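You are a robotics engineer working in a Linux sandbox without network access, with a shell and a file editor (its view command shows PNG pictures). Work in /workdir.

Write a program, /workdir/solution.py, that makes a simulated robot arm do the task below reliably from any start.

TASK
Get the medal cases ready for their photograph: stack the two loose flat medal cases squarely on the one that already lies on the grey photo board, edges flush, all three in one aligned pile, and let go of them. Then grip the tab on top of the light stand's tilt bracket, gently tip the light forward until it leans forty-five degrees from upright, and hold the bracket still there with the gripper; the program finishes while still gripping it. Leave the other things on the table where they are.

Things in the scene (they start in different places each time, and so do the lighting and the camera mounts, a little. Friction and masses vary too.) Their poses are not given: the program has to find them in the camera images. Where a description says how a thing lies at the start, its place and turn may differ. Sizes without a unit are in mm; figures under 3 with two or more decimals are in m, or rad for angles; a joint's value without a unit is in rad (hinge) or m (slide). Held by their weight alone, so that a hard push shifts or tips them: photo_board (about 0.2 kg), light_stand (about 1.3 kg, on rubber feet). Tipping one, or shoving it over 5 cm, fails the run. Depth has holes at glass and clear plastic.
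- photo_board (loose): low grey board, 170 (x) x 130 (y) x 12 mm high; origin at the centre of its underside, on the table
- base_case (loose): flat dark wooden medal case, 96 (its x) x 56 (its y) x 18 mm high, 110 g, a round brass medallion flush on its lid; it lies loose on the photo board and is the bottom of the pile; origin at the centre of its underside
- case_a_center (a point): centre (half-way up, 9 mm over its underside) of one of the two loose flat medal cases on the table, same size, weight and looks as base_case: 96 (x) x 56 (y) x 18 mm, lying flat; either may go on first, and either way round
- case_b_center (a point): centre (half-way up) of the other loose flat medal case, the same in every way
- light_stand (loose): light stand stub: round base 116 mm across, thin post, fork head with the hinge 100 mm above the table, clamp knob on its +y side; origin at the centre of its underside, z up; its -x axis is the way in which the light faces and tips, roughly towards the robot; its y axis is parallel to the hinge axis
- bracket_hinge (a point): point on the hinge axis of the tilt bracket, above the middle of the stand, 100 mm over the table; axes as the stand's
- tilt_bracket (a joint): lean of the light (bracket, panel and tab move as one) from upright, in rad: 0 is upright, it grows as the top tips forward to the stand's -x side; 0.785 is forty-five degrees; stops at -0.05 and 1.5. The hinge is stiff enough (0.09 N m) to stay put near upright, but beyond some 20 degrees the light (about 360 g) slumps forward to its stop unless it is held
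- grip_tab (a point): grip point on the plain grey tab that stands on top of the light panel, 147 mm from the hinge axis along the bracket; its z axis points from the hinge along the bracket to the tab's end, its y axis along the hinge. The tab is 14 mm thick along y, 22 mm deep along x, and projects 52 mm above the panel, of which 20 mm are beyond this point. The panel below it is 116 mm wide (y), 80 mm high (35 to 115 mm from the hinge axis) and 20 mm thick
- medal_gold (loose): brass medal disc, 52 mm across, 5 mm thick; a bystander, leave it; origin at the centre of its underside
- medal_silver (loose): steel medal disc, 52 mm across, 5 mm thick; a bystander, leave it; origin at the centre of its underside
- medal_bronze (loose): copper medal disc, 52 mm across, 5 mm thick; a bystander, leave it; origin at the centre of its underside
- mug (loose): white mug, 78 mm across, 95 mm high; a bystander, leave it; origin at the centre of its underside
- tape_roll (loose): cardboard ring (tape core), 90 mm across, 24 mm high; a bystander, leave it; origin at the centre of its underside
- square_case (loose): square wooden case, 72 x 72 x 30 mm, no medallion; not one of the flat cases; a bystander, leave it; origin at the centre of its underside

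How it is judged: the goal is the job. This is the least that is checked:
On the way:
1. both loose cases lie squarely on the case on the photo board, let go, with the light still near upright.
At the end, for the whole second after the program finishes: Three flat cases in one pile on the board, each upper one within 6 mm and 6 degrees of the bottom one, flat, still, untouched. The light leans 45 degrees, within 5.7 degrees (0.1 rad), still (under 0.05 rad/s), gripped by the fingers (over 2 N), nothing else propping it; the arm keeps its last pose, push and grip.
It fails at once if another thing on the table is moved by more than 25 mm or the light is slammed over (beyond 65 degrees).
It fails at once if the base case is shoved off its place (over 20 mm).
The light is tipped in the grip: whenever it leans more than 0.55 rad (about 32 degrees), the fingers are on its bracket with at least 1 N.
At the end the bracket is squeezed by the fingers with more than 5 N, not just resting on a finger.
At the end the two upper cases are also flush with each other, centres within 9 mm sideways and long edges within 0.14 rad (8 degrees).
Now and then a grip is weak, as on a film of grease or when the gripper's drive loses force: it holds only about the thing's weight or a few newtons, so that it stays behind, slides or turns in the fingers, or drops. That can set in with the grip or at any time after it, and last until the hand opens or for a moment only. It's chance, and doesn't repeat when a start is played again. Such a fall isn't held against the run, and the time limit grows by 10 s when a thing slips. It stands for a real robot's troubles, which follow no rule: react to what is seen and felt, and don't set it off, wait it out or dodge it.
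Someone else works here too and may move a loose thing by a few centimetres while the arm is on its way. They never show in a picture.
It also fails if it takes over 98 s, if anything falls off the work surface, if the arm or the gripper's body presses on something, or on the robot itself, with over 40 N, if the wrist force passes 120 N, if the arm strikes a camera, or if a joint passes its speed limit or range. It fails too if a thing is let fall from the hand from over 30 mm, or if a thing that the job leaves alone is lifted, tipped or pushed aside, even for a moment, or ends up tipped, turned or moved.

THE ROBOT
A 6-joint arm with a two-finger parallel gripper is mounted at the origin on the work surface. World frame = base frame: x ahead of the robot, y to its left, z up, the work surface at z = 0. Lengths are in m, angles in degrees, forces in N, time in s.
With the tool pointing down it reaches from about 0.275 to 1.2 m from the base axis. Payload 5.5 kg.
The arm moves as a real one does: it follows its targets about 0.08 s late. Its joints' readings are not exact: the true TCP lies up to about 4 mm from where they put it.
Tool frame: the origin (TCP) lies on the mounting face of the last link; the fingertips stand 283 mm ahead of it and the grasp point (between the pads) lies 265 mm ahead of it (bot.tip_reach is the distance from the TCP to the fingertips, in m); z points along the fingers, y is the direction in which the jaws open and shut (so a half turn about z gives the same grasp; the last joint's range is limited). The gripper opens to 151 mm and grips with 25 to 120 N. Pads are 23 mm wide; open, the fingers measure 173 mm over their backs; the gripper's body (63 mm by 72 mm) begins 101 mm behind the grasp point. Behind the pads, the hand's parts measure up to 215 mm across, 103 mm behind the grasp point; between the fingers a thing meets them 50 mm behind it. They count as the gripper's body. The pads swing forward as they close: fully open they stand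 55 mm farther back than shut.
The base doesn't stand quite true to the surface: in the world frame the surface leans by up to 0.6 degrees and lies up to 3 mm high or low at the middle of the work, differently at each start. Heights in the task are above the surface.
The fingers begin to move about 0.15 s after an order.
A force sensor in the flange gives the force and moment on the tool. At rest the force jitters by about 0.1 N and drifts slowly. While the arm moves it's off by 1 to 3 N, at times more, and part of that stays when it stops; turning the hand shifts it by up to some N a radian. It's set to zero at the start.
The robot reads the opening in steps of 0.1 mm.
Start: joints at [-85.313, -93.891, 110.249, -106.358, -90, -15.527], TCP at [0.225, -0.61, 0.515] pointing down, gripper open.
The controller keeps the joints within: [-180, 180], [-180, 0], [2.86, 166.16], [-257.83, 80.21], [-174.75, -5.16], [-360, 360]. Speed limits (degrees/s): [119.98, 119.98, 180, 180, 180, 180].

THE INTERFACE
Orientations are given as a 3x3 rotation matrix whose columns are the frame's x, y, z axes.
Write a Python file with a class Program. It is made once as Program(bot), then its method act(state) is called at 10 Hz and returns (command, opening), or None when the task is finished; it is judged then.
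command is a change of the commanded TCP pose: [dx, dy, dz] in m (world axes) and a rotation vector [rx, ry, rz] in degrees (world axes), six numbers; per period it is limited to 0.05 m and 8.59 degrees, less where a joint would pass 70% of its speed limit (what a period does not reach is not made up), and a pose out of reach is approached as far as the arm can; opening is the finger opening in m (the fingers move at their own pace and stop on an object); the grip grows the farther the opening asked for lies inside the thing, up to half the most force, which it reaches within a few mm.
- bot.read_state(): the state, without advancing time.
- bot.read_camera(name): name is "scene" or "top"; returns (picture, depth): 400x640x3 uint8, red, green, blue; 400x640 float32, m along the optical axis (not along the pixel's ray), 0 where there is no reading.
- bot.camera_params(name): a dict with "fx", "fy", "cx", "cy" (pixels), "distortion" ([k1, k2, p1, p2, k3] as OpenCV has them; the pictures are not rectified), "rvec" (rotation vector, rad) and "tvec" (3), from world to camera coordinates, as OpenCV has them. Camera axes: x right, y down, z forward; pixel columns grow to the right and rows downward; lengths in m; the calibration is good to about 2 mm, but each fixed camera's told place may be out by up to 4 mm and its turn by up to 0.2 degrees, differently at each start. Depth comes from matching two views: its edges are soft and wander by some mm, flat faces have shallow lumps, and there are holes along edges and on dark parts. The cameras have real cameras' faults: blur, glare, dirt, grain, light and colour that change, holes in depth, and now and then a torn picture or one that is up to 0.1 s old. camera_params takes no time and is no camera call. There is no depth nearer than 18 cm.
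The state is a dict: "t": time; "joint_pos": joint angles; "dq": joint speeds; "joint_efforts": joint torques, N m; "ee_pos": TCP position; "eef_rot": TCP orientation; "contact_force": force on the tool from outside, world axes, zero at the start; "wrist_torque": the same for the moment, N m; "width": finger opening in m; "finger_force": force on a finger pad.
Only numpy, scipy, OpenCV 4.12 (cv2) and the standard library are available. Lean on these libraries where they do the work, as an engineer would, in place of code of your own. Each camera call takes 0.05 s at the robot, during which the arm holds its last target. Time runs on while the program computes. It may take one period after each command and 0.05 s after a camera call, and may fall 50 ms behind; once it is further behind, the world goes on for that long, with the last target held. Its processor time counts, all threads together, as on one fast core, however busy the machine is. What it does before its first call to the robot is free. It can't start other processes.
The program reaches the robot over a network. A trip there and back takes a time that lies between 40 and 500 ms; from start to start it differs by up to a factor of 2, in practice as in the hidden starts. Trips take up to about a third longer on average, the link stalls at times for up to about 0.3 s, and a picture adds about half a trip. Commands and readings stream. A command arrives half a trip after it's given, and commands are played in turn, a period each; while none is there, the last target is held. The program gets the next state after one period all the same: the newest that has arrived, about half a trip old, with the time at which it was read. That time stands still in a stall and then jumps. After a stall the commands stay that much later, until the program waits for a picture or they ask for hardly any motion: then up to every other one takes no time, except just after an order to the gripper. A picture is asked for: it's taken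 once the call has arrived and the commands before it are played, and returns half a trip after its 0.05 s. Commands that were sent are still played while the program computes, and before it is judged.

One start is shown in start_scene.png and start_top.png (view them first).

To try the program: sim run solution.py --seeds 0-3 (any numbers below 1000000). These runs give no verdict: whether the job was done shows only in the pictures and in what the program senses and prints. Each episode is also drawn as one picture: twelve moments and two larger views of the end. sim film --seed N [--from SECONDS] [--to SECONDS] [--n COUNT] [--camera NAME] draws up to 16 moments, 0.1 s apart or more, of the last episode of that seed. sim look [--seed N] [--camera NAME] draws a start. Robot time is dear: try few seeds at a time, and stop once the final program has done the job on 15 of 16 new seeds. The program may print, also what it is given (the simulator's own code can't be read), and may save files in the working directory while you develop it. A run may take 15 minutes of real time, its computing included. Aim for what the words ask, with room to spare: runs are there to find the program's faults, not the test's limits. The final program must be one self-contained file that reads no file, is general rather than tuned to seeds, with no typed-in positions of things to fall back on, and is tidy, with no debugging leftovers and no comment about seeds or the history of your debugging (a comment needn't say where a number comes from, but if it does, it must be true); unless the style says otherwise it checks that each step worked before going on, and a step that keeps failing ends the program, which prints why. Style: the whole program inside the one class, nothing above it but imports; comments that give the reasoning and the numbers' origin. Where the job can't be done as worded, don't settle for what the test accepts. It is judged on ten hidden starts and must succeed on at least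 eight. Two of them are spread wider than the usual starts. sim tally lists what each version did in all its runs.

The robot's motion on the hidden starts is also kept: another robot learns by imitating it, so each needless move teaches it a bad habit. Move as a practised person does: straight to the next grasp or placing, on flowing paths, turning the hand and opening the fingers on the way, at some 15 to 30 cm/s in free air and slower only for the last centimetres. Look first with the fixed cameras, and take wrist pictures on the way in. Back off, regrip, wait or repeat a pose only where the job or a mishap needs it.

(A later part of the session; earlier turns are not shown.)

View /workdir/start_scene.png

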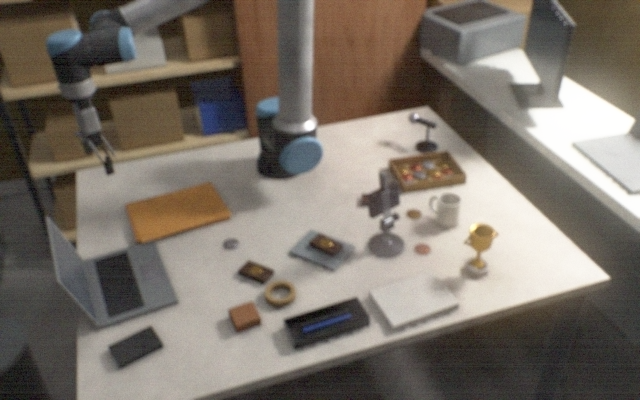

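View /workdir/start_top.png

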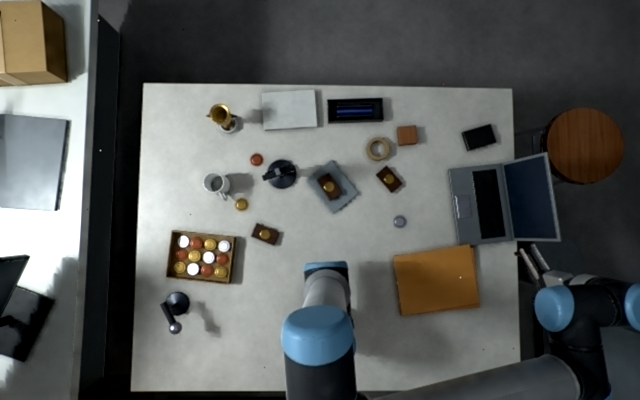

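```bash
cd /workdir; cp solution.py sol_old.py; python3 - <<'E'
s=open('solution.py').read()
def between(a,b): return s[s.index(a):s.index(b)]
def R(a,b):
    global s
    assert s.count(a)==1,a;s=s.replace(a,b)
def B(a,b,new): R(between(a,b),new)

B("    # Measured in the pictures: the medallion","    # Colours are compared",'''    # Measured in the pictures: the medallion's radius, each camera's blur, and how far the
    # bright table bleeds over the outline of a dark thing (both in pixels).
    MEDALLION_RADIUS = 0.019
    BLUR = {"top": 0.8, "scene": 1.6}
    BLEED = {"top": 0.4, "scene": 0.9}
''')
B("    # 14 mm to spare","    def __init__",'''    # Nearly 20 mm to spare on either side of a case or the tab; less where the light is close.
    SPARE_OPENINGS = (0.038, 0.026, 0.016)
    TAB_OPENING = 0.050
    # Table height (3 mm) and arm (4 mm) are uncertain; this still leaves 11 mm of pad on a case.
    TIP_CLEARANCE = 0.007
    # The hand grips the tab leaning away from the robot, so that it ends nearly upright. Were
    # it in line with the bracket, the wrist would end too close to the arm's base.
    HAND_TO_BRACKET = np.radians(35)
    # A sound grip reads about 60 N and a weak one about 5 N.
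    FIRM_GRIP = 15.0

    SPEED, ACCELERATION, TURN_SPEED = 0.28, 0.7, np.radians(80)
    TRIES = 4

''')
B("    def __init__","    def act(",'''    def __init__(self, bot):
        self.bot = bot
        self.cameras = {name: self.make_camera(name) for name in self.BLUR}
        self.state = None
        self.pose = None                    # commanded hand pose
        self.opening = self.CASE_WIDTH + self.SPARE_OPENINGS[0]  # commanded opening
        self.by_ends = False                # grip the next case by its ends, not its sides
        self.table = None                   # z = table . (x, y, 1)
        self.clutter = np.empty((0, 4))     # spheres on the tall bystanders
        self.pile, self.loose = [], []      # case poses; the pile from the bottom up
        self.pile_checked = True
        self.resets = 0                     # times that a case was found not flush
        self.surveyed = False               # nothing has moved since all the cases were seen
        self.light = None
        self.backdrop = None                # first scene picture, with the cases' places in it
        # Arm frame minus map in x and y, with its covariance (about 4 mm at first).
        self.bias, self.bias_cov = np.zeros(2), np.eye(2) * 0.004 ** 2
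        self.script = self.job()

''')
B("    def job(self):","    # ------------------------------------------------------------------ motion",'''    def job(self):
        self.pose = self.measured_pose()
        self.first_survey()
        for _ in range(3 + 2 * self.TRIES):
            if self.loose:
                yield from self.stack_one()
            elif (yield from self.reach_tab()):
                break
        else:
            raise self.Failure("the cases could not be set in a flush pile")
        for _ in range(self.TRIES):
            if (yield from self.grip_tab()):
                break
            self.report("the tab is not between the fingers")
            yield from self.release(self.TAB_OPENING)
            yield from self.follow(self.rounded([self.pose, self.above_tab()]))
            self.update_light(self.look())
        else:
            raise self.Failure("the tab could not be gripped")
        yield from self.tip_light()

    def report(self, event):
        print(f"{self.state['t']:.1f} s: {event}")

    # ------------------------------------------------------------------ the cases

    def stack_one(self):
        """Moves the next loose case to the pile. After a mishap it only updates what lies where."""
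        case = self.loose[0]
        # Right after a survey from nearby there is nothing new to see on the way.
        if not (self.surveyed and np.hypot(*(case[:2] - self.pose[:2])) < 0.25):
            goal = self.grasp_pose(case)
            self.opening = min(self.opening, self.opening_at(goal))
            yield from self.go_to_viewpoint(goal, [self.case_points(case)] + self.unchecked_points())
            views = self.look()
            if not (yield from self.check_pile(views)):
                return
            case = self.find_case(views, case)[0]
            if case is None:
                yield from self.recover("the case is not where it was")
                return
        self.loose[0], self.surveyed = case, False
        trouble = yield from self.pick(case)
        if not trouble:
            trouble = yield from self.place(self.loose.pop(0))
        if trouble:
            yield from self.recover(trouble)

    def pick(self, case):
        """Grips a case where it lies; returns what went wrong, if anything."""
        goal = self.grasp_pose(case)
        self.opening = self.opening_at(goal)
        if not (yield from self.follow(self.route(goal), end_speed=0.06, stop=self.force_guard(12))):
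            return "the fingers ran into something"
        if not (yield from self.grip(self.grip_width())):
            return "the case is not squarely between the fingers"
        return None

    def place(self, case):
        """Carries the case just gripped at `case` to the pile; returns what went wrong, if anything."""
        grasp = self.pose.copy()
        # The pads swing forward as they squeeze, so the case hangs 0.7 mm lower once it is lifted.
        hang = grasp[2] - case[2] + 0.0007
        goal = self.grasp_pose(self.pile[-1] + [0, 0, self.CASE_HEIGHT, 0])
        yield from self.go_to_viewpoint(goal, [self.case_points(self.pile[-1])], carrying=True)
        views = None if self.case_lost() else self.look()
        if not self.case_lost():
            self.update_pile(views)
            # Aiming at the mean of the cases below keeps the top one flush with both.
            target = np.mean(self.pile, axis=0)
            target[2] = self.pile[-1][2] + self.CASE_HEIGHT
            goal = self.grasp_pose(target)
            offset = self.held_offset(views["scene"], case, grasp, hang, goal[3])
            # The height of contact is known to about 1 mm, and the arm is stiff (some 20 N a mm):
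            # letting go 1.5 mm short of it is gentler than feeling for the pile through the delay.
            goal[:3] = *(target[:2] - offset), target[2] + hang + 0.0015
            bump = self.force_guard(10)
            arrived = yield from self.follow(self.route(goal, carrying=True), end_speed=0.04,
                                             stop=lambda: self.case_lost() or bump())
            # A case that hangs low or askew touches early. Higher up, letting go would be a drop.
            if not arrived and not self.case_lost() and np.linalg.norm((self.pose - goal)[:3]) > 0.02:
                yield from self.follow(self.route(grasp + [0, 0, 0.002, 0, 0], carrying=True), end_speed=0.04)
                return "the case met something on its way and was put back"
        if self.case_lost():
            if np.hypot(*(self.measured_pose() - grasp)[:2]) > 0.02:
                return "the case fell from the fingers"
            self.report("the case stayed behind")
            self.loose.insert(0, case)
            yield from self.release(self.opening_at(grasp))
            return None
        yield from self.release(self.opening_at(goal))
        self.pile.append(target)
        self.pile_checked, self.by_ends = False, False
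        return None

    def case_lost(self):
        """The fingers have closed to their order, which is 8 mm inside the case, on nothing."""
        return self.state["width"] < self.grip_width() - 0.006 and self.state["finger_force"] < 1

    def held_offset(self, view, case, grasp, hang, final_yaw):
        """Map position of the held case minus the hand's position, once the hand has its final yaw."""
        then, now, final = (self.rotation(yaw)[:2, 0] for yaw in (grasp[3], self.pose[3], final_yaw))
        # The jaws centre the case between them; along them it stays as it was picked. So the
        # offset is linear in the arm's bias, and seeing it is a Kalman update of that bias.
        slope = np.outer(now, then) - np.eye(2)
        expected = now * (then @ (case[:2] - grasp[:2])) + slope @ self.bias
        seen = self.fit_held(view, np.r_[self.pose[:2] + expected, self.pose[2] - hang])
        offset = expected
        if seen is not None:
            surprise = seen - self.pose[:2] - expected
            # In trials the scene camera scattered by 1.8 mm along its view and 1 mm across it.
            # The bias itself changes by a mm or two from one side of the table to the other.
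            sight = self.rotation(np.arctan2(*(view.camera.centre[:2] - seen)[::-1]))[:2, :2]
            noise = sight @ np.diag([0.0018, 0.001]) ** 2 @ sight.T
            doubt = slope @ self.bias_cov @ slope.T + np.eye(2) * 0.002 ** 2
            weight = np.linalg.inv(doubt + noise)
            across = np.array([-now[1], now[0]])
            if surprise @ weight @ surprise < 3.5 ** 2:
                offset = expected + doubt @ weight @ surprise
                gain = self.bias_cov @ slope.T @ weight
                self.bias = self.bias + gain @ surprise
                self.bias_cov = self.bias_cov - gain @ slope @ self.bias_cov
            elif (surprise @ across) ** 2 < 2.5 ** 2 * (across @ (doubt + noise) @ across):
                offset = expected + surprise  # it has slid along the pads
        return offset + (final - now) * (now @ (offset + self.bias))

    def recover(self, trouble):
        """Clears the top camera's view of the cases and finds them all again."""
        self.report(f"{trouble}; looking again")
        yield from self.release(self.opening_at(self.pose))
        places = self.loose + [self.pile[0]]
        needs = [self.case_points(place, 0.02) for place in places]
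        if len(self.pile + self.loose) < 3:
            # A fallen case lies near the stretch that the hand covered during the delay.
            needs.append(self.case_points(np.r_[self.measured_pose()[:2], self.pile[0][2:]], 0.06))
        for _ in range(self.TRIES):
            yield from self.step_aside(np.r_[self.pose[:4], 0], needs, cameras=("top",))
            view = self.look()["top"]
            if self.sort_cases(view):
                self.by_ends = bool(self.loose) and self.sides_blocked(view, self.loose[0])
                self.surveyed = True
                return
            needs.append(self.case_points(np.r_[self.pose[:2], self.pile[0][2:]], 0.04))
        raise self.Failure(f"{trouble}, and the three cases are not all to be seen")

    def sides_blocked(self, view, case):
        """Is there less room for the fingers at a case's sides than at its ends?"""
        local = (view.points[view.valid] - case[:3]) @ self.rotation(case[3])
        rises = []
        for axis in (1, 0):
            # Depth edges are soft over some 7 mm; the fingers need about 20 mm beyond that.
            zones = [(np.abs(local[:, 1 - axis]) < 0.016)
                     & (np.abs(sign * local[:, axis] - self.CASE_HALF[axis] - 0.017) < 0.01) for sign in (1, -1)]
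            rises.append(max(np.percentile(local[zone, 2], 75) if zone.any() else 0 for zone in zones))
        return rises[0] > max(self.TIP_CLEARANCE - self.CASE_HEIGHT, rises[1] + 0.003)

    def unchecked_points(self):
        return [] if self.pile_checked else [self.case_points(self.pile[-1])]

    def check_pile(self, views):
        """Is the case placed last flush? If not, it counts as loose again."""
        if self.pile_checked:
            return True
        seen, camera = self.find_case(views, self.pile[-1], below=self.pile[:-1])
        if camera == "top" and self.is_flush(seen):
            self.pile[-1] = seen
        elif camera == "top" and np.hypot(*(seen - self.pile[0])[:2]) < 0.012:
            self.report("the case is not flush; setting it again")
            self.pile.pop()
            self.loose.insert(0, seen)
            self.pile_checked, self.surveyed, self.resets = True, True, self.resets + 1
            return False
        elif camera != "scene" or not self.is_flush(seen, rough=True):
            # The scene camera is too coarse to justify a regrip, and a case that is far off
            # may have tipped from the pile: the top camera has to decide.
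            yield from self.recover("the pile does not look flush")
            return False
        self.pile_checked = True
        return True

    def is_flush(self, case, rough=False):
        """Within 60 % of the 6 mm and 6 degrees allowed; 85 % for a rough view or after two resets."""
        share = 0.85 if rough or self.resets >= 2 else 0.6
        return (np.hypot(*(case - self.pile[0])[:2]) < share * 0.006
                and abs(self.wrap(case[3] - self.pile[0][3])) < share * np.radians(6))

    def update_pile(self, views):
        """Follows the pile if someone has moved it; a smaller change is measuring noise."""
        seen, camera = self.find_case(views, self.pile[-1], below=self.pile[:-1], carrying=True)
        if seen is not None:
            change = seen - self.pile[-1]
            # After a regrip, the top camera may also show a small nudge that the fingers gave.
            if np.hypot(*change[:2]) > (0.003 if camera == "top" else 0.009):
                self.report("the pile has been moved")
                self.pile = [case + change for case in self.pile]

    # ------------------------------------------------------------------ the light

    def above_tab(self):
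        """60 mm above the grip, the fingertips clear the tab's end by some 20 mm."""
        return self.tab_pose(self.light[3]) + [0, 0, 0.06, 0, 0]

    def reach_tab(self):
        """Goes to just above the tab. False if the look taken there shows a fault in the pile."""
        self.opening = min(self.opening, self.CASE_WIDTH + self.SPARE_OPENINGS[1])
        yield from self.go_to_viewpoint(self.above_tab(), self.unchecked_points(), opening=self.TAB_OPENING)
        views = self.look()
        if not (yield from self.check_pile(views)):
            return False
        self.update_light(views)
        return True

    def update_light(self, views):
        """The first fit had the best view, so it stands unless the light has clearly been moved."""
        seen = self.fit_light(views, self.light)
        if (np.abs(seen - self.light) > [0.007, 0.005, 0.12, 0.08]).any():
            self.report("the light has been moved")
            self.light = self.fit_light(views, seen)

    def grip_tab(self):
        path = self.rounded([*self.route(self.above_tab()), self.tab_pose(self.light[3])])
        if not (yield from self.follow(path, end_speed=0.06, stop=self.force_guard(8))):
            return False
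        return (yield from self.grip(self.TAB_WIDTH))

    def tip_light(self):
        """Tips the light, and trusts the hand's turn unless the pictures show that the tab has slid."""
        upright = self.light[3]
        for _ in range(self.TRIES):
            if not (yield from self.swing(upright)):
                self.report("the grip on the tab is weak; gripping again")
                yield from self.release(self.TAB_WIDTH + 0.014)
                if not (yield from self.grip(self.TAB_WIDTH)):
                    raise self.Failure("the tab could not be gripped again")
                continue
            seen = self.fit_light(self.look(track=False), self.light, lean_only=True)[3]
            if abs(seen - self.LEAN_GOAL) > np.radians(6):
                self.report("the tab has slid in the fingers")
                self.light[3] = seen
            elif self.state["finger_force"] > self.FIRM_GRIP:
                return
        raise self.Failure("the light could not be held at 45 degrees")

    def swing(self, upright):
        """Turns the hand about the hinge to the goal. While the grip is weak it heads back instead,
        since the fingers may only open where the hinge holds the light; false if it gets there."""
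        shift = self.pose - self.tab_pose(self.light[3])
        axes = self.rotation(self.light[2])
        rate, steady = 0.0, 0
        while steady < 5:
            if self.state["width"] < self.TAB_WIDTH - 0.006:
                raise self.Failure("the tab has slipped from the fingers")
            firm = self.state["finger_force"] > self.FIRM_GRIP
            left = (self.LEAN_GOAL if firm else upright) - self.light[3]
            # 0.4 rad/s moves the tab at 6 cm/s; it speeds up and slows down over half a second.
            wanted = np.sign(left) * min(0.4, np.sqrt(1.2 * abs(left)), abs(left) / self.PERIOD)
            rate += np.clip(wanted - rate, -0.08, 0.08)
            self.light[3] += rate * self.PERIOD
            steady = steady + 1 if abs(left) < 0.002 else 0
            # The hinge's place is only known to a few mm, so the hand yields to the stand's push.
            # The dead band is the sensor's drift; 0.02 mm per N is stable at 20 N a mm with the delay.
            push = (self.state["contact_force"] - self.rest_force) @ axes
            push -= np.clip(push, (-2.5, -1.5, -2.5), (2.5, 1.5, 2.5))
            shift[:3] += axes @ np.clip(2e-5 * push, -0.0005, 0.0005)
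            yield self.command(self.tab_pose(self.light[3]) + shift)
        return abs(self.light[3] - self.LEAN_GOAL) < 0.01

    # ------------------------------------------------------------------ the hand

    def grip(self, width):
        """Closes on a thing of this width; true once it is squeezed firmly at about that width."""
        self.rest_force = self.state["contact_force"].copy()
        for _ in range(self.TRIES):
            self.opening = width - 0.008  # far enough inside for the full 60 N
            weak = 0
            for _ in range(25):
                yield self.command(self.pose)
                # The pads give by about 3 mm under the full force.
                fits = -0.005 < self.state["width"] - width < 0.002
                if fits and self.state["finger_force"] > self.FIRM_GRIP:
                    return True
                weak += fits
                if weak > 3 or self.state["width"] < width - 0.006:
                    break
            if weak <= 3:
                return False
            self.report("the grip is weak; gripping again")
            yield from self.release(width + 0.014)
        return False

    def release(self, opening):
        """Opens the fingers, and waits until they are clear of what they held."""
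        clear = min(self.state["width"] + 0.008, opening - 0.002)
        self.opening = opening
        for _ in range(20):
            if self.state["width"] > clear:
                return
            yield self.command(self.pose)
        raise self.Failure("the fingers do not open")

    def grip_width(self):
        return 2 * self.CASE_HALF[0] if self.by_ends else self.CASE_WIDTH

    def opening_at(self, pose):
        """The widest opening for a case that leaves 15 mm between the hand and the tall things."""
        obstacles = self.obstacles()
        for spare in self.SPARE_OPENINGS:
            if self.clearance(obstacles, [pose], self.grip_width() + spare) > 0.015:
                break
        return self.grip_width() + spare

    def pad_retreat(self, opening):
        return self.FINGER_LINK - np.sqrt(self.FINGER_LINK ** 2 - (opening / 2) ** 2)

    def nearest_yaw(self, yaw):
        """The one of two equal grasps that turns the hand least, well inside the last joint's range."""
        yaw = self.pose[3] + self.wrap(yaw - self.pose[3])
        return yaw - np.pi * np.sign(yaw) if abs(yaw) > np.radians(265) else yaw

    def grasp_pose(self, case):
        z = (case[2] - self.CASE_HEIGHT + self.TIP_CLEARANCE + self.TIP_BEYOND_GRASP
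             - self.pad_retreat(self.grip_width()))
        return np.array([*(case[:2] + self.bias), z, self.nearest_yaw(case[3] + self.by_ends * np.pi / 2), 0])

    def tab_pose(self, lean):
        x, y, yaw, _ = self.light
        point = self.rotation(yaw, -lean) @ [0, 0, self.TAB_RADIUS]
        point += [x + self.bias[0], y + self.bias[1], self.floor(self.light) + self.HINGE_HEIGHT]
        hand_yaw = self.nearest_yaw(yaw)
        return np.r_[point, hand_yaw, (self.HAND_TO_BRACKET - lean) * np.cos(hand_yaw - yaw)]

''')
B("    @staticmethod\n    def ease(","    @staticmethod\n    def rotation(","")
R('''        if self.pose is not None:
            yaw = self.pose[3] + self.wrap(yaw - self.pose[3])
''','')
R("def follow(self, path, end_speed=None, stop=lambda: False):\n        \"\"\"Moves along a path from rest to rest; false if `stop` came true on the way.\"\"\"\n        knots = self.distances(path)\n",
  "def follow(self, path, end_speed=None, stop=None, opening=None):\n        \"\"\"Moves along a path from rest to rest; false if `stop` came true on the way. The fingers\n        go to `opening` once they are above the pile.\"\"\"\n        knots = self.distances(path)\n        if knots[-1] < 0.0005:\n            return True\n")
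R('''            if stop():
                return False
''','''            if stop and stop():
                return False
            if opening and self.pose[2] > self.pile[-1][2] + 0.06:
                self.opening = opening
''')
B("    def settle(self):","    def arm_spheres(",'''    def curve(self, goal, bulge, arch):
        """Straight up, across on a Bezier curve while turning, and straight down to the goal."""
        span = goal[:2] - self.pose[:2]
        length = np.hypot(*span)
        # Below 62 mm a held case could touch the flat bystanders, which are up to 30 mm high.
        # 55 mm over the highest lid it passes the pile with some 35 mm to spare.
        low, cruise = 0.062, max(case[2] for case in self.pile + self.loose) + 0.055
        first, last = self.pose.copy(), goal.copy()
        last[2] = max(goal[2], min(cruise, max(goal[2] + 0.025, low)))
        if length > 0.02:
            at_lid = any(np.hypot(*(case[:2] - first[:2])) < 0.05 and first[2] < case[2] + 0.03
                         for case in self.pile + self.loose)
            first[2] = max(first[2] + 0.03 * at_lid, low)
        else:
            last[2] = min(last[2], max(first[2], goal[2]))
        height = max(first[2], last[2], min(cruise, last[2] + 0.3 * length)) + arch
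        side = np.array([-span[1], span[0]]) / (length + 1e-9) * bulge
        controls = [first[:3], [*(first[:2] + 0.12 * span + side), height],
                    [*(first[:2] + 0.88 * span + side), height], last[:3]]
        u = np.linspace(0, 1, 25)[:, None]
        points = np.hstack([(1 - u) ** 3, 3 * u * (1 - u) ** 2, 3 * u * u * (1 - u), u ** 3]) @ controls
        turned = np.minimum(u / 0.8, 1)  # the turn is over before the way is
        angles = first[3:] + turned * turned * (3 - 2 * turned) * (last[3:] - first[3:])
        return self.rounded([self.pose, *np.hstack([points, angles]), goal])

    def obstacles(self):
        spheres = np.vstack([self.clutter, self.light_spheres()])
        return cKDTree(spheres[:, :3]), spheres[:, 3]

    def clearance(self, obstacles, poses, opening, carrying=False):
        tree, radii = obstacles
        spheres = np.vstack([self.hand_spheres(pose, opening, carrying) for pose in poses])
        distance, nearest = tree.query(spheres[:, :3])
        return (distance - spheres[:, 3] - radii[nearest]).min()

    def routes(self, goal, carrying):
        """Paths to the goal that keep clear of the tall things, the most direct first."""
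        obstacles = self.obstacles()
        opening = self.grip_width() if carrying else self.opening
        # 25 mm of room, unless the ends of the path themselves have less.
        room = min(0.025, self.clearance(obstacles, [self.pose, goal], opening, carrying) - 0.004)
        # Pointing down, the arm reaches no nearer to its axis than 0.275 m.
        nearest = min(0.297, np.hypot(*goal[:2]), np.hypot(*self.pose[:2])) - 0.002
        shapes = itertools.product((0, 0.05, -0.05, 0.1, -0.1, 0.16, -0.16, 0.23, -0.23, 0.32, -0.32),
                                   (0, 0.03, 0.07, 0.14, 0.36))
        for bulge, arch in sorted(shapes, key=lambda shape: abs(shape[0]) + 1.5 * shape[1]):
            path = self.curve(goal, bulge, arch)
            if (np.hypot(*path[:, :2].T).min() > nearest
                    and self.clearance(obstacles, path[::8], opening, carrying) > room):
                yield path

    def route(self, goal, carrying=False):
        for path in self.routes(goal, carrying):
            return path
        raise self.Failure("there is no clear path for the hand")

    def go_to_viewpoint(self, goal, needs, carrying=False, opening=None):
        """Heads for the goal and stops at the last point of the way from which each set of points
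        in `needs` is seen: the later the look, the less can be moved unseen."""
        stop = self.case_lost if carrying else None
        best, best_cost = None, np.inf
        for path in itertools.islice(self.routes(goal, carrying), 12):
            length = self.distances(path)[-1]
            for index in range(len(path) - 1, -1, -7):
                # A look from farther than 12 cm is worth a detour to avoid.
                early = np.linalg.norm((path[index] - goal)[:3])
                cost = length + 0.1 * early + 1.5 * max(0, early - 0.12)
                if cost > best_cost:
                    break
                if self.can_see(path[index], needs, carrying):
                    best, best_cost = path[:index + 1], cost
                    break
            if best_cost < length + 0.02:
                break
        if best is None:
            yield from self.step_aside(goal, needs, carrying, stop=stop)
        else:
            yield from self.follow(best, stop=stop, opening=opening)
        self.opening = opening or self.opening

    def step_aside(self, near, needs, carrying=False, cameras=("top", "scene"), stop=None):
        """Goes to the place closest to `near` from which the cameras see what is needed."""
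        obstacles = self.obstacles()
        height = max(self.pile[-1][2] + 0.08, near[2])
        spots = [np.r_[near[:2] + radius * self.rotation(angle)[:2, 0], height, near[3:]]
                 for radius in np.arange(0, 0.6, 0.06)
                 for angle in np.linspace(0, 2 * np.pi, 12 if radius else 1, endpoint=False)]
        spots.sort(key=lambda spot: np.hypot(*(spot - near)[:2]) + 0.5 * np.hypot(*(spot - self.pose)[:2]))
        for spot in spots:
            if (0.32 < np.hypot(*spot[:2]) < 0.9 and spot[0] > 0.1
                    and self.can_see(spot, needs, carrying, cameras)
                    and self.clearance(obstacles, [spot], self.opening, carrying) > 0.03):
                for path in self.routes(spot, carrying):
                    yield from self.follow(path, stop=stop)
                    return
        raise self.Failure("the hand cannot get out of the cameras' way")

    # ------------------------------------------------------------------ bulk, as spheres (x, y, z, r)

    def hand_spheres(self, pose, opening, carrying=False):
        """Fingers, knuckles and body after the task's sizes; heights are above the grasp point."""
        half, back = opening / 2, self.pad_retreat(opening)
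        pairs = [(half + 0.005, back - 0.008, 0.013), (half + 0.005, back + 0.01, 0.013),
                 (half + 0.007, back + 0.028, 0.015), (half + 0.016, back + 0.048, 0.018),
                 (half + 0.008, back + 0.078, 0.02), (half / 2 + 0.018, 0.12, 0.025), (0.022, 0.15, 0.03)]
        spheres = [(0, sign * y, z, r) for y, z, r in pairs for sign in (1, -1)]
        spheres += [(0, 0, z, 0.042) for z in (0.14, 0.18, 0.22, 0.26)]
        if carrying:
            spheres += [(*((b, a) if self.by_ends else (a, b)), -0.01, 0.018)
                        for a in (-0.036, 0, 0.036) for b in (-0.016, 0.016)]
        spheres = np.array(spheres)
        spheres[:, :3] = spheres[:, :3] @ self.rotation(*pose[3:]).T + pose[:3] - [*self.bias, 0]
        return spheres

''')
B("    def can_see(","    # ------------------------------------------------------------------ cameras",'''    def can_see(self, pose, needs, carrying, cameras=("top", "scene")):
        """With the hand here, is each set of points in view, and a held case clear of the others?"""
        opening = self.grip_width() if carrying else self.opening
        still = np.vstack([self.clutter, self.light_spheres()])
        robot = np.vstack([self.hand_spheres(pose, opening, carrying), self.arm_spheres(pose)])
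        # Where only the top camera will do, moving the hand cannot help against the still things.
        spheres = np.vstack([robot, still]) if len(cameras) > 1 else robot
        for points in needs:
            if all(self.blocked(camera, self.project(camera, points), spheres, 4).sum() > 1
                   for camera in map(self.cameras.get, cameras)):
                return False
        if not carrying:
            return True
        scene = self.cameras["scene"]
        held = np.r_[pose[:2] - self.bias, pose[2] - 0.01, pose[3] + self.by_ends * np.pi / 2]
        others = np.vstack([self.case_points(case, -0.012) for case in self.pile + self.loose + self.backdrop.cases])
        spheres = np.vstack([still, np.c_[others - [0, 0, 0.009], np.full(len(others), 0.018)]])
        return not self.blocked(scene, self.project(scene, self.case_points(held, 0.004)), spheres, 5).any()

''')
R("def look(self, carrying=False, track=True):","def look(self, track=True):")
R('''        pictures = {name: self.bot.read_camera(name) for name in self.cameras}
        self.state = self.bot.read_state()
''','''        # The scene picture comes second: by then the arm, which follows late, has come to rest.
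        pictures = {name: self.bot.read_camera(name) for name in self.cameras}
        self.state = self.bot.read_state()
        robot = np.vstack([self.hand_spheres(self.pose, self.state["width"]), self.arm_spheres(self.pose)])
''')
R('''            robot = np.vstack([self.hand_spheres(self.pose, False, self.state["width"] + 1e-6),
                               self.arm_spheres(self.pose)])
''','')
R('''            self.track_obstacles(views)
        return views''','''            self.track_light(views)
            self.track_clutter(views["top"])
        return views''')
B("    def survey(self","    def sort_cases(",'''    def first_survey(self):
        """Finds everything while the arm is still out of the way, and registers the scene camera."""
        for _ in range(self.TRIES):
            views = self.look(track=False)
            self.light = self.locate_light(views["top"])
            if self.light is not None:
                self.track_clutter(views["top"])
                if self.sort_cases(views["top"]) and self.register_scene(views["scene"]):
                    self.light = self.fit_light(views, self.fit_light(views, self.light))
                    self.backdrop = SimpleNamespace(colour=views["scene"].colour, cases=self.pile + self.loose)
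                    return
        raise self.Failure("the light and the three cases are not all to be seen")

''')
B("    def sort_cases(","    # ------------------------------------------------------------------ fitting",'''    def sort_cases(self, view):
        """Splits the cases in view into pile and loose ones; false if they do not add up to three."""
        cases = []
        for guess in self.search_cases(view, (0.1, -0.7), (0.95, 0.7), 0.024, 6):
            lid = np.zeros((400, 640), np.uint8)
            outline = np.round(self.project(view.camera, self.case_points(guess, -0.012))).astype(np.int32)
            cv2.fillConvexPoly(lid, cv2.convexHull(outline), 1)
            heights = view.height[(lid > 0) & view.valid]
            if len(heights) < 20 or not 0.01 < np.median(heights) < 0.08:
                continue
            # The lid's height from depth is snapped to the table (level 0) or a level of the pile.
            levels = np.r_[self.CASE_HEIGHT, self.BOARD_HEIGHT + self.CASE_HEIGHT * np.arange(1, 4)]
            level = np.abs(levels - np.median(heights)).argmin()
            ray = guess[:3] - view.camera.centre
            guess[:3] += ray * (self.floor(guess) + levels[level] - guess[2]) / ray[2]
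            case = self.fit_case(view, guess, below=self.pile[:max(level - 1, 0)])
            if case is not None:
                cases.append((level, case))
                if sum(max(level, 1) for level, _ in cases) >= 3:
                    break
        # The pile's top is the highest case; among equals, the one nearest to the pile's old place.
        cases.sort(key=lambda item: (-item[0], np.hypot(*(item[1] - self.pile[0])[:2]) if self.pile else 0))
        if not cases or not 1 <= cases[0][0] <= len(self.pile) + 1 or cases[0][0] + len(cases) - 1 != 3:
            return False
        level, top = cases[0]
        self.pile = self.pile[:level - 1]
        self.loose = sorted((case for _, case in cases[1:]), key=lambda case: np.hypot(*(case[:2] - self.pose[:2])))
        if self.pile:
            top[3] = self.pile[0][3] + self.wrap(top[3] - self.pile[0][3])
        if self.pile and not self.is_flush(top):
            self.loose.insert(0, top)
            self.resets += 1
        else:
            self.pile.append(top)
        self.pile_checked = True
        return True

    def register_scene(self, view):
        """Fits the scene camera's warp to the cases that both cameras see; false if there is none."""
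        plan, shifts = [], []
        for case in self.pile + self.loose:
            seen = self.find_case({"scene": view}, case, reach=0.04)[0]
            if seen is not None and abs(seen[3] - case[3]) < np.radians(6):
                plan.append([*case[:2], 1])
                shifts.append(seen[:2] - case[:2])
        if plan:
            # The shift varied by up to about 1 % of the distance in trials; each is good to about 1 mm.
            prior = np.diag([0.001 / 0.01, 0.001 / 0.01, 0])
            view.camera.warp[:, :2] = np.linalg.lstsq(np.vstack([plan, prior]),
                                                      np.vstack([shifts, np.zeros((3, 2))]), rcond=None)[0]
        return bool(plan)

    def track_light(self, views):
        """Follows the light if depth shows it 2 cm or more from its place in every view that has it."""
        found = [self.locate_light(view, self.light[3]) for view in views.values()]
        moves = [(np.hypot(*(pose - self.light)[:2]), pose) for pose in found if pose is not None]
        moves = [(distance, pose) for distance, pose in moves if distance < 0.12]
        if moves and min(distance for distance, _ in moves) > 0.018:
            seen = self.fit_light(views, self.fit_light(views, moves[0][1]))
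            if np.hypot(*(seen - self.light)[:2]) > 0.01:
                self.report("the light has been moved")
                self.light = seen

    def track_clutter(self, view):
        """Notes the things over 60 mm high, but for the light and the pile; those hidden now are kept."""
        tall = (view.valid & view.clear & (view.height > 0.06) & (view.height < 0.45)).astype(np.uint8)
        # Opening the mask removes the stray depths that hang at the edges of things.
        points = view.points[cv2.morphologyEx(tall, cv2.MORPH_OPEN, np.ones((2, 2), np.uint8)) & tall > 0]
        points = points[self.in_reach(points, 1.0)]
        for place in [self.light, self.pose, *self.pile[:1]]:
            points = points[np.hypot(*(points[:, :2] - place[:2]).T) > 0.085]
        cells = np.unique(np.round(points / 0.016).astype(int) @ [1, 1000, 1000000], return_index=True)[1]
        u, v = np.round(self.project(view.camera, self.clutter[:, :3])).astype(int).T
        hidden = ~view.clear[np.clip(v, 0, 399), np.clip(u, 0, 639)]
        self.clutter = np.vstack([np.c_[points[cells], np.full(len(cells), 0.012)], self.clutter[hidden]])

''')
B("    def inside(self","    def search_cases(",'''    @staticmethod
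    def pixel_grid(low, high):
        return np.dstack(np.meshgrid(np.arange(low[0], high[0]), np.arange(low[1], high[1]))).reshape(-1, 2)

    def inside(self, camera, parts, pixels):
        """For each convex part, how many pixels deep each pixel lies inside its outline."""
        depths = []
        for part in parts:
            corners = self.project(camera, part)
            hull = corners[cv2.convexHull(corners.astype(np.float32), returnPoints=False)[:, 0]]
            edges = np.concatenate([hull[1:], hull[:1]]) - hull
            normals = edges[:, ::-1] * [-1, 1] / np.hypot(*edges.T)[:, None]
            depths.append((normals @ pixels.T - (normals * hull).sum(1)[:, None]).min(0))
        return np.array(depths)

    def patch(self, view, parts, spheres):
        """The unhidden pixels on and just around the parts, or None if too many are hidden."""
        band = 4.5
        corners = self.project(view.camera, np.vstack(parts))
        low = np.maximum(np.floor(corners.min(0) - band), 0).astype(int)
        high = np.minimum(corners.max(0) + band + 1, (640, 400)).astype(int)
        if (high - low).min() < 10:
            return None
        grid = self.pixel_grid(low, high)
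        used = self.inside(view.camera, parts, grid).max(0) > -band
        count = used.sum()
        used &= ~self.blocked(view.camera, grid, spheres, 1.5 * self.BLUR[view.camera.name])
        if used.sum() < 0.65 * count:
            return None
        window = np.s_[low[1]:high[1], low[0]:high[0]]
        return SimpleNamespace(camera=view.camera, window=window, image=view.colour[window], grid=grid.astype(float),
                               used=used, seen=view.colour[window].reshape(-1, 3)[used], ground=0.0,
                               weight=np.ones(used.sum()), slopes=((grid[used] - grid.mean(0)) / 20).T)

    def guess_ground(self, patch, parts):
        """What lies behind the parts, carried inwards from the pixels around their outline."""
        depth = self.inside(patch.camera, parts, patch.grid).max(0).reshape(patch.image.shape[:2])
        known = (depth < -1 - self.BLUR[patch.camera.name]).astype(np.float32)
        sums = np.dstack([patch.image * known[..., None], known])
        sums = cv2.GaussianBlur(sums, (0, 0), 1.2) + 1e-3 * cv2.GaussianBlur(sums, (0, 0), 5) + 1e-7 * sums.mean((0, 1))
        sums = sums.reshape(-1, 4)[patch.used]
        return sums[:, :3] / sums[:, 3:]

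    def fit(self, patches, draw, start, spread, bright=()):
        """Fits the parameters x of `draw(x, camera name)`, convex parts from front to back, to patches.

        `spread` is how far x may be from `start`; `bright` lists the parts that the ground does not
        bleed over. The colours of the parts and of the ground (on top of `patch.ground`) are solved
        for, so lighting does not matter. A second round gives less weight to glints and dirt.
        """
        def residuals(scaled):
            errors = [scaled]
            for patch in patches:
                name = patch.camera.name
                depth = self.inside(patch.camera, draw(start + scaled * spread, name), patch.grid) - self.BLEED[name]
                depth[list(bright)] += self.BLEED[name]
                # Parts hide each other while still sharp; only then is the drawing blurred.
                cover = np.maximum.accumulate(np.clip(depth + 0.5, 0, 1)).T.reshape(*patch.image.shape[:2], -1)
                cover = cv2.GaussianBlur(cover.astype(float, order="C"), (0, 0), self.BLUR[name])
                cover = cover.reshape(len(patch.grid), -1)[patch.used].T
                free = 1 - cover[-1]
                basis = np.vstack([np.diff(cover, axis=0, prepend=0), free, free * patch.slopes])
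                seen = patch.seen - free[:, None] * patch.ground
                weighted = basis * patch.weight
                patch.colours = np.linalg.solve(weighted @ basis.T + 0.01 * np.eye(len(basis)), weighted @ seen)
                patch.cover, patch.error = cover, seen - basis.T @ patch.colours
                errors.append((patch.error * np.sqrt(patch.weight)[:, None]).ravel() / 0.05)
            return np.concatenate(errors)

        scaled = np.zeros(len(start))
        for _ in range(2):
            scaled = least_squares(residuals, scaled, method="lm", x_scale=1.0, ftol=3e-3, xtol=1e-3,
                                   max_nfev=8 * (len(start) + 1)).x
            residuals(scaled)
            for patch in patches:
                squares = (patch.error ** 2).sum(1)
                patch.weight = 1 / (1 + squares / (6 * np.median(squares)))
        return start + scaled * spread

''')
B("    def fit_case(self","    def locate_light(",'''    def case_parts(self, case):
        """Medallion, lid and body of a case."""
        body = self.box((*np.negative(self.CASE_HALF), -self.CASE_HEIGHT), (*self.CASE_HALF, 0))
        turn = self.rotation(case[3]).T
        return [shape @ turn + case[:3] for shape in (self.disc(self.MEDALLION_RADIUS, 0), body[1::2], body)]

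    def fit_case(self, view, guess, below=(), carrying=False):
        """The pose of the case near `guess`, or None if the picture does not show one there."""
        under = [self.case_parts(case)[2] for case in below[::-1]]

        def draw(x, _=None):
            parts = self.case_parts(np.array([x[0], x[1], guess[2], x[2]])) + under
            # The shadow is the underside, swept along by the last two parameters.
            underside = parts[-1][::2]
            return parts + [np.vstack([underside, underside + [x[3], x[4], 0]])]

        spheres = [view.robot, self.light_spheres(), self.clutter]
        if carrying:
            spheres.append(self.hand_spheres(self.pose, self.grip_width(), True))
        start = np.array([guess[0], guess[1], guess[3], 0.002, -0.006])
        patch = self.patch(view, draw(start)[2:3], np.vstack(spheres))
        if patch is None:
            return None
        x = self.fit([patch], draw, start, np.array([0.02, 0.02, 0.3, 0.02, 0.02]), bright=(0,))
        # A case has a warm lid, a medallion that is yellower still, and little else on the lid.
        lid, contrast = patch.colours[1], patch.colours[0] - patch.colours[1]
        on_lid = patch.cover[1] > 0.9
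        misfit = np.sqrt((patch.error[on_lid] ** 2).sum() / max(on_lid.sum(), 1)) / np.linalg.norm(contrast)
        self.quality = view.camera.name, contrast, lid, misfit
        if lid[0] < 0.02 or contrast[0] < 0.04 or contrast[1] < 0.008 or misfit > 0.45:
            return None
        return np.array([x[0], x[1], guess[2] + self.floor(x) - self.floor(guess), x[2]])

    def find_case(self, views, last, below=(), carrying=False, reach=0.07):
        """A case that was last seen at `last` and may have been moved, with the camera that shows it.

        It is always searched for first: a fit started at the old pose can lock on to the outline
        of the case underneath."""
        others = [case for case in self.pile[:1] + self.loose if np.hypot(*(case - last)[:2]) > 0.05]
        for name, view in views.items():
            hidden = self.blocked(view.camera, self.project(view.camera, self.case_points(last)), view.robot, 0)
            if hidden.sum() > 3:
                continue
            margin = reach + 0.07  # half a template
            for case in self.search_cases(view, last[:2] - margin, last[:2] + margin, last[2] - self.floor(last), 2):
                if any(np.hypot(*(case - other)[:2]) < 0.04 for other in others):
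                    continue
                case[3] = last[3] + self.wrap(case[3] - last[3])
                for _ in range(3):
                    guess, case = case, self.fit_case(view, case, below, carrying)
                    if case is None:
                        break
                    # The patch was cut around the guess, so a fit that moved far is done again.
                    if np.hypot(*(case - guess)[:2]) < 0.004 and abs(case[3] - guess[3]) < 0.1:
                        return case, name
        return None, None

    def fit_held(self, view, guess):
        """Map x and y of the case in the hand, whose lid is at about `guess`; None if it is hidden."""
        turn = self.rotation(self.pose[3])
        yaw, half = self.pose[3] + self.by_ends * np.pi / 2, self.grip_width() / 2
        near = np.sign((view.camera.centre - guess) @ turn[:, 1])

        def draw(x, _=None):
            # The fingers (23 mm by 11 mm) may be anywhere along the case and down its side.
            lid = np.array([x[0], x[1], guess[2]])
            front, back = (self.box((x[2] - 0.0115, side * (half - 0.001), x[3]),
                                    (x[2] + 0.0115, side * (half + 0.011), 0.06)) @ turn.T + lid
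                           for side in (near, -near))
            return [front, *self.case_parts(np.r_[lid, yaw]), back]

        x = np.array([guess[0], guess[1], 0, self.TIP_CLEARANCE - self.CASE_HEIGHT])
        for _ in range(2):
            patch = self.patch(view, draw(x)[3:4], self.light_spheres())
            if patch is None:
                return None
            patch.ground = self.backdrop.colour[patch.window].reshape(-1, 3)[patch.used]
            x = self.fit([patch], draw, x, np.array([0.02, 0.02, 0.003, 0.002]), bright=(1,))
        return x[:2]

''')
B("    def locate_light(","        band = view.valid",'''    def locate_light(self, view, lean=0.08):
        """A rough pose from the top of the panel, which depth shows as a bar of some 102 x 22 mm."""
''')
R("                lean = 0.08 if last is None else last[3]\n","")
R("def fit_light(self, views, guess, rounds=2):","def fit_light(self, views, guess, lean_only=False):")
s=s[:s.index("        x = np.r_[guess, 0, 0]\n")]+'''        start = np.r_[guess, 0, 0]
        patches = [self.patch(view, draw(start, name), view.robot) for name, view in views.items()]
        patches = [patch for patch in patches if patch is not None]
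        if not patches:
            return guess
        for patch in patches:
            patch.ground = self.guess_ground(patch, draw(start, patch.camera.name))
        slack = 0.002 if len(patches) == 2 else 1e-5
        place, turn = (0.001, 0.005) if lean_only else (0.02, 0.3)
        return self.fit(patches, draw, start, np.array([place, place, turn, 0.3, slack, slack]))[:4]
'''
open('solution.py','w').write(s)
E
cat > ob.py <<'E'
from show import *
import glob,time
from hb import vis,sheet
from multiprocessing import Pool
K=np.array([1e3,1e3,1e3,57.3]);KL=np.array([1e3,1e3,57.3,57.3])
def feed(L,p,i):
    it=iter(L['pics'][2*i:]);p.bot.read_camera=lambda n:next(it)[1];p.bot.read_state=lambda:L['pics'][2*i+1][2];p.pose=L['pics'][2*i][3]
def one(a):
    f,o=a;L=pickle.load(open(f,'rb'));p=Program(B(L));p.__dict__.update(o);out=[];Q=[];T=[];E=[]
    fc=p.fit_case
    def fc2(*a,**k):
        p.quality=None;r=fc(*a,**k)
        if p.quality: Q.append((r is not None,*p.quality))
        return r
    p.fit_case=fc2;ft=p.fit;last=[]
    def ft2(P,*a,**k):
        last[:]=P;return ft(P,*a,**k)
    p.fit=ft2
    def pic():
        for q in last: q.pixels=q.grid[q.used];T.append(vis(p,q))
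    feed(L,p,0);t=time.process_time();p.first_survey();t=time.process_time()-t;l0=p.light.copy();base=p.pile[0].copy();p.state=L['st'][0][0]
    out.append(f'{f} t{t:.2f} light {l0*KL}')
    if o.get('show')=='light': pic()
    for n,h in enumerate(L['held']):
        if 'res' not in h: continue
        feed(L,p,h['respic']);V=p.look(track=False);tg=base+[0,0,.018*(n+1),0]
        r=p.find_case({'top':V['top']},tg,below=p.pile)[0];r2=p.find_case({'scene':V['scene']},tg,below=p.pile)[0]
        if r is None: out.append('  no top');continue
        feed(L,p,h['pic']);V=p.look(track=False);q=p.pose;tr=r[:2]-h['rel'][:2]
        x=p.fit_held(V['scene'],np.r_[q[:2]+[0,.002],q[2]-h['held']['drop']-.0007])
        if o.get('show')=='held': pic()
        u=p.find_case({'scene':V['scene']},p.pile[-1],below=p.pile[:-1],carrying=True)[0]
        out.append(f"  top-base {((r-base)*K)[[0,1,3]]} scene-top {None if r2 is None else ((r2-r)*K)[[0,1,3]]} held err {None if x is None else (x-q[:2]-tr)*1e3} pile in scene {None if u is None else ((u-p.pile[-1])*K)[[0,1,3]]}")
        if x is not None: E.append((x-q[:2]-tr)*1e3)
        p.pile.append(r)
    n=len(L['pics'])//2;feed(L,p,n-2);a=p.fit_light(p.look(track=False),l0);na=len(last)
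    feed(L,p,n-1);lr=L['pics'][-1][3];rot=abs(lr[4]-L['pics'][-3][3][4]);g=np.r_[l0[:3],.785]
    b=p.fit_light(p.look(track=False),g,lean_only=True)
    if o.get('show')=='end': pic()
    out.append(f'  pre-tab {(a-l0)*KL} {na} end {b[3]*57.3:.1f} {len(last)} by hand {(l0[3]+rot)*57.3:.1f}')
    return out,Q,T,E
def run(o,pr=True):
    with Pool(4) as P: r=P.map(one,[(f,o) for f in sorted(glob.glob('logs1/*.pkl')+glob.glob('logs2/*.pkl'))])
    if pr: print('\n'.join(sum([a[0] for a in r],[])))
    E=np.array(sum([a[3] for a in r],[]));print(o,'held',E.mean(0),E.std(0),abs(E).max(0))
    if o.get('show'): sheet(sum([a[2] for a in r],[])[:30])
    return sum([a[1] for a in r],[])
if __name__=='__main__':
    Q=run({'show':'held'});np.set_printoptions(precision=3)
    for n in('top','scene'):
        A=np.array([np.r_[q[2],q[3],q[4]] for q in Q if q[0] and q[1]==n]);print(n,len(A),A.min(0),A.max(0))
    for q in Q:
        if not q[0]: print(q)
E
mv logs logs2; mkdir logs; OMP_NUM_THREADS=1 python3 ob.py
```

View /workdir/pics/T.png

```text
multiprocessing.pool.RemoteTraceback: 
"""
Traceback (most recent call last):
  File "/workdir/ob.py", line 24, in one
    for n,h in enumerate(L['held']):
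                         ~^^^^^^^^
KeyError: 'held'
"""

The above exception was the direct cause of the following exception:

Traceback (most recent call last):
  File "/workdir/ob.py", line 49, in <module>
    Q=run({'show':'held'});np.set_printoptions(precision=3)
  File "/workdir/ob.py", line 43, in run
    with Pool(4) as P: r=P.map(one,[(f,o) for f in sorted(glob.glob('logs1/*.pkl')+glob.glob('logs2/*.pkl'))])
                         ~~~~~^^^^^^^^^^^^^^^^^^^^^^^^^^^^^^^^^^^^^^^^^^^^^^^^^^^^^^^^^^^^^^^^^^^^^^^^^^^^^^^^
KeyError: 'held'
```

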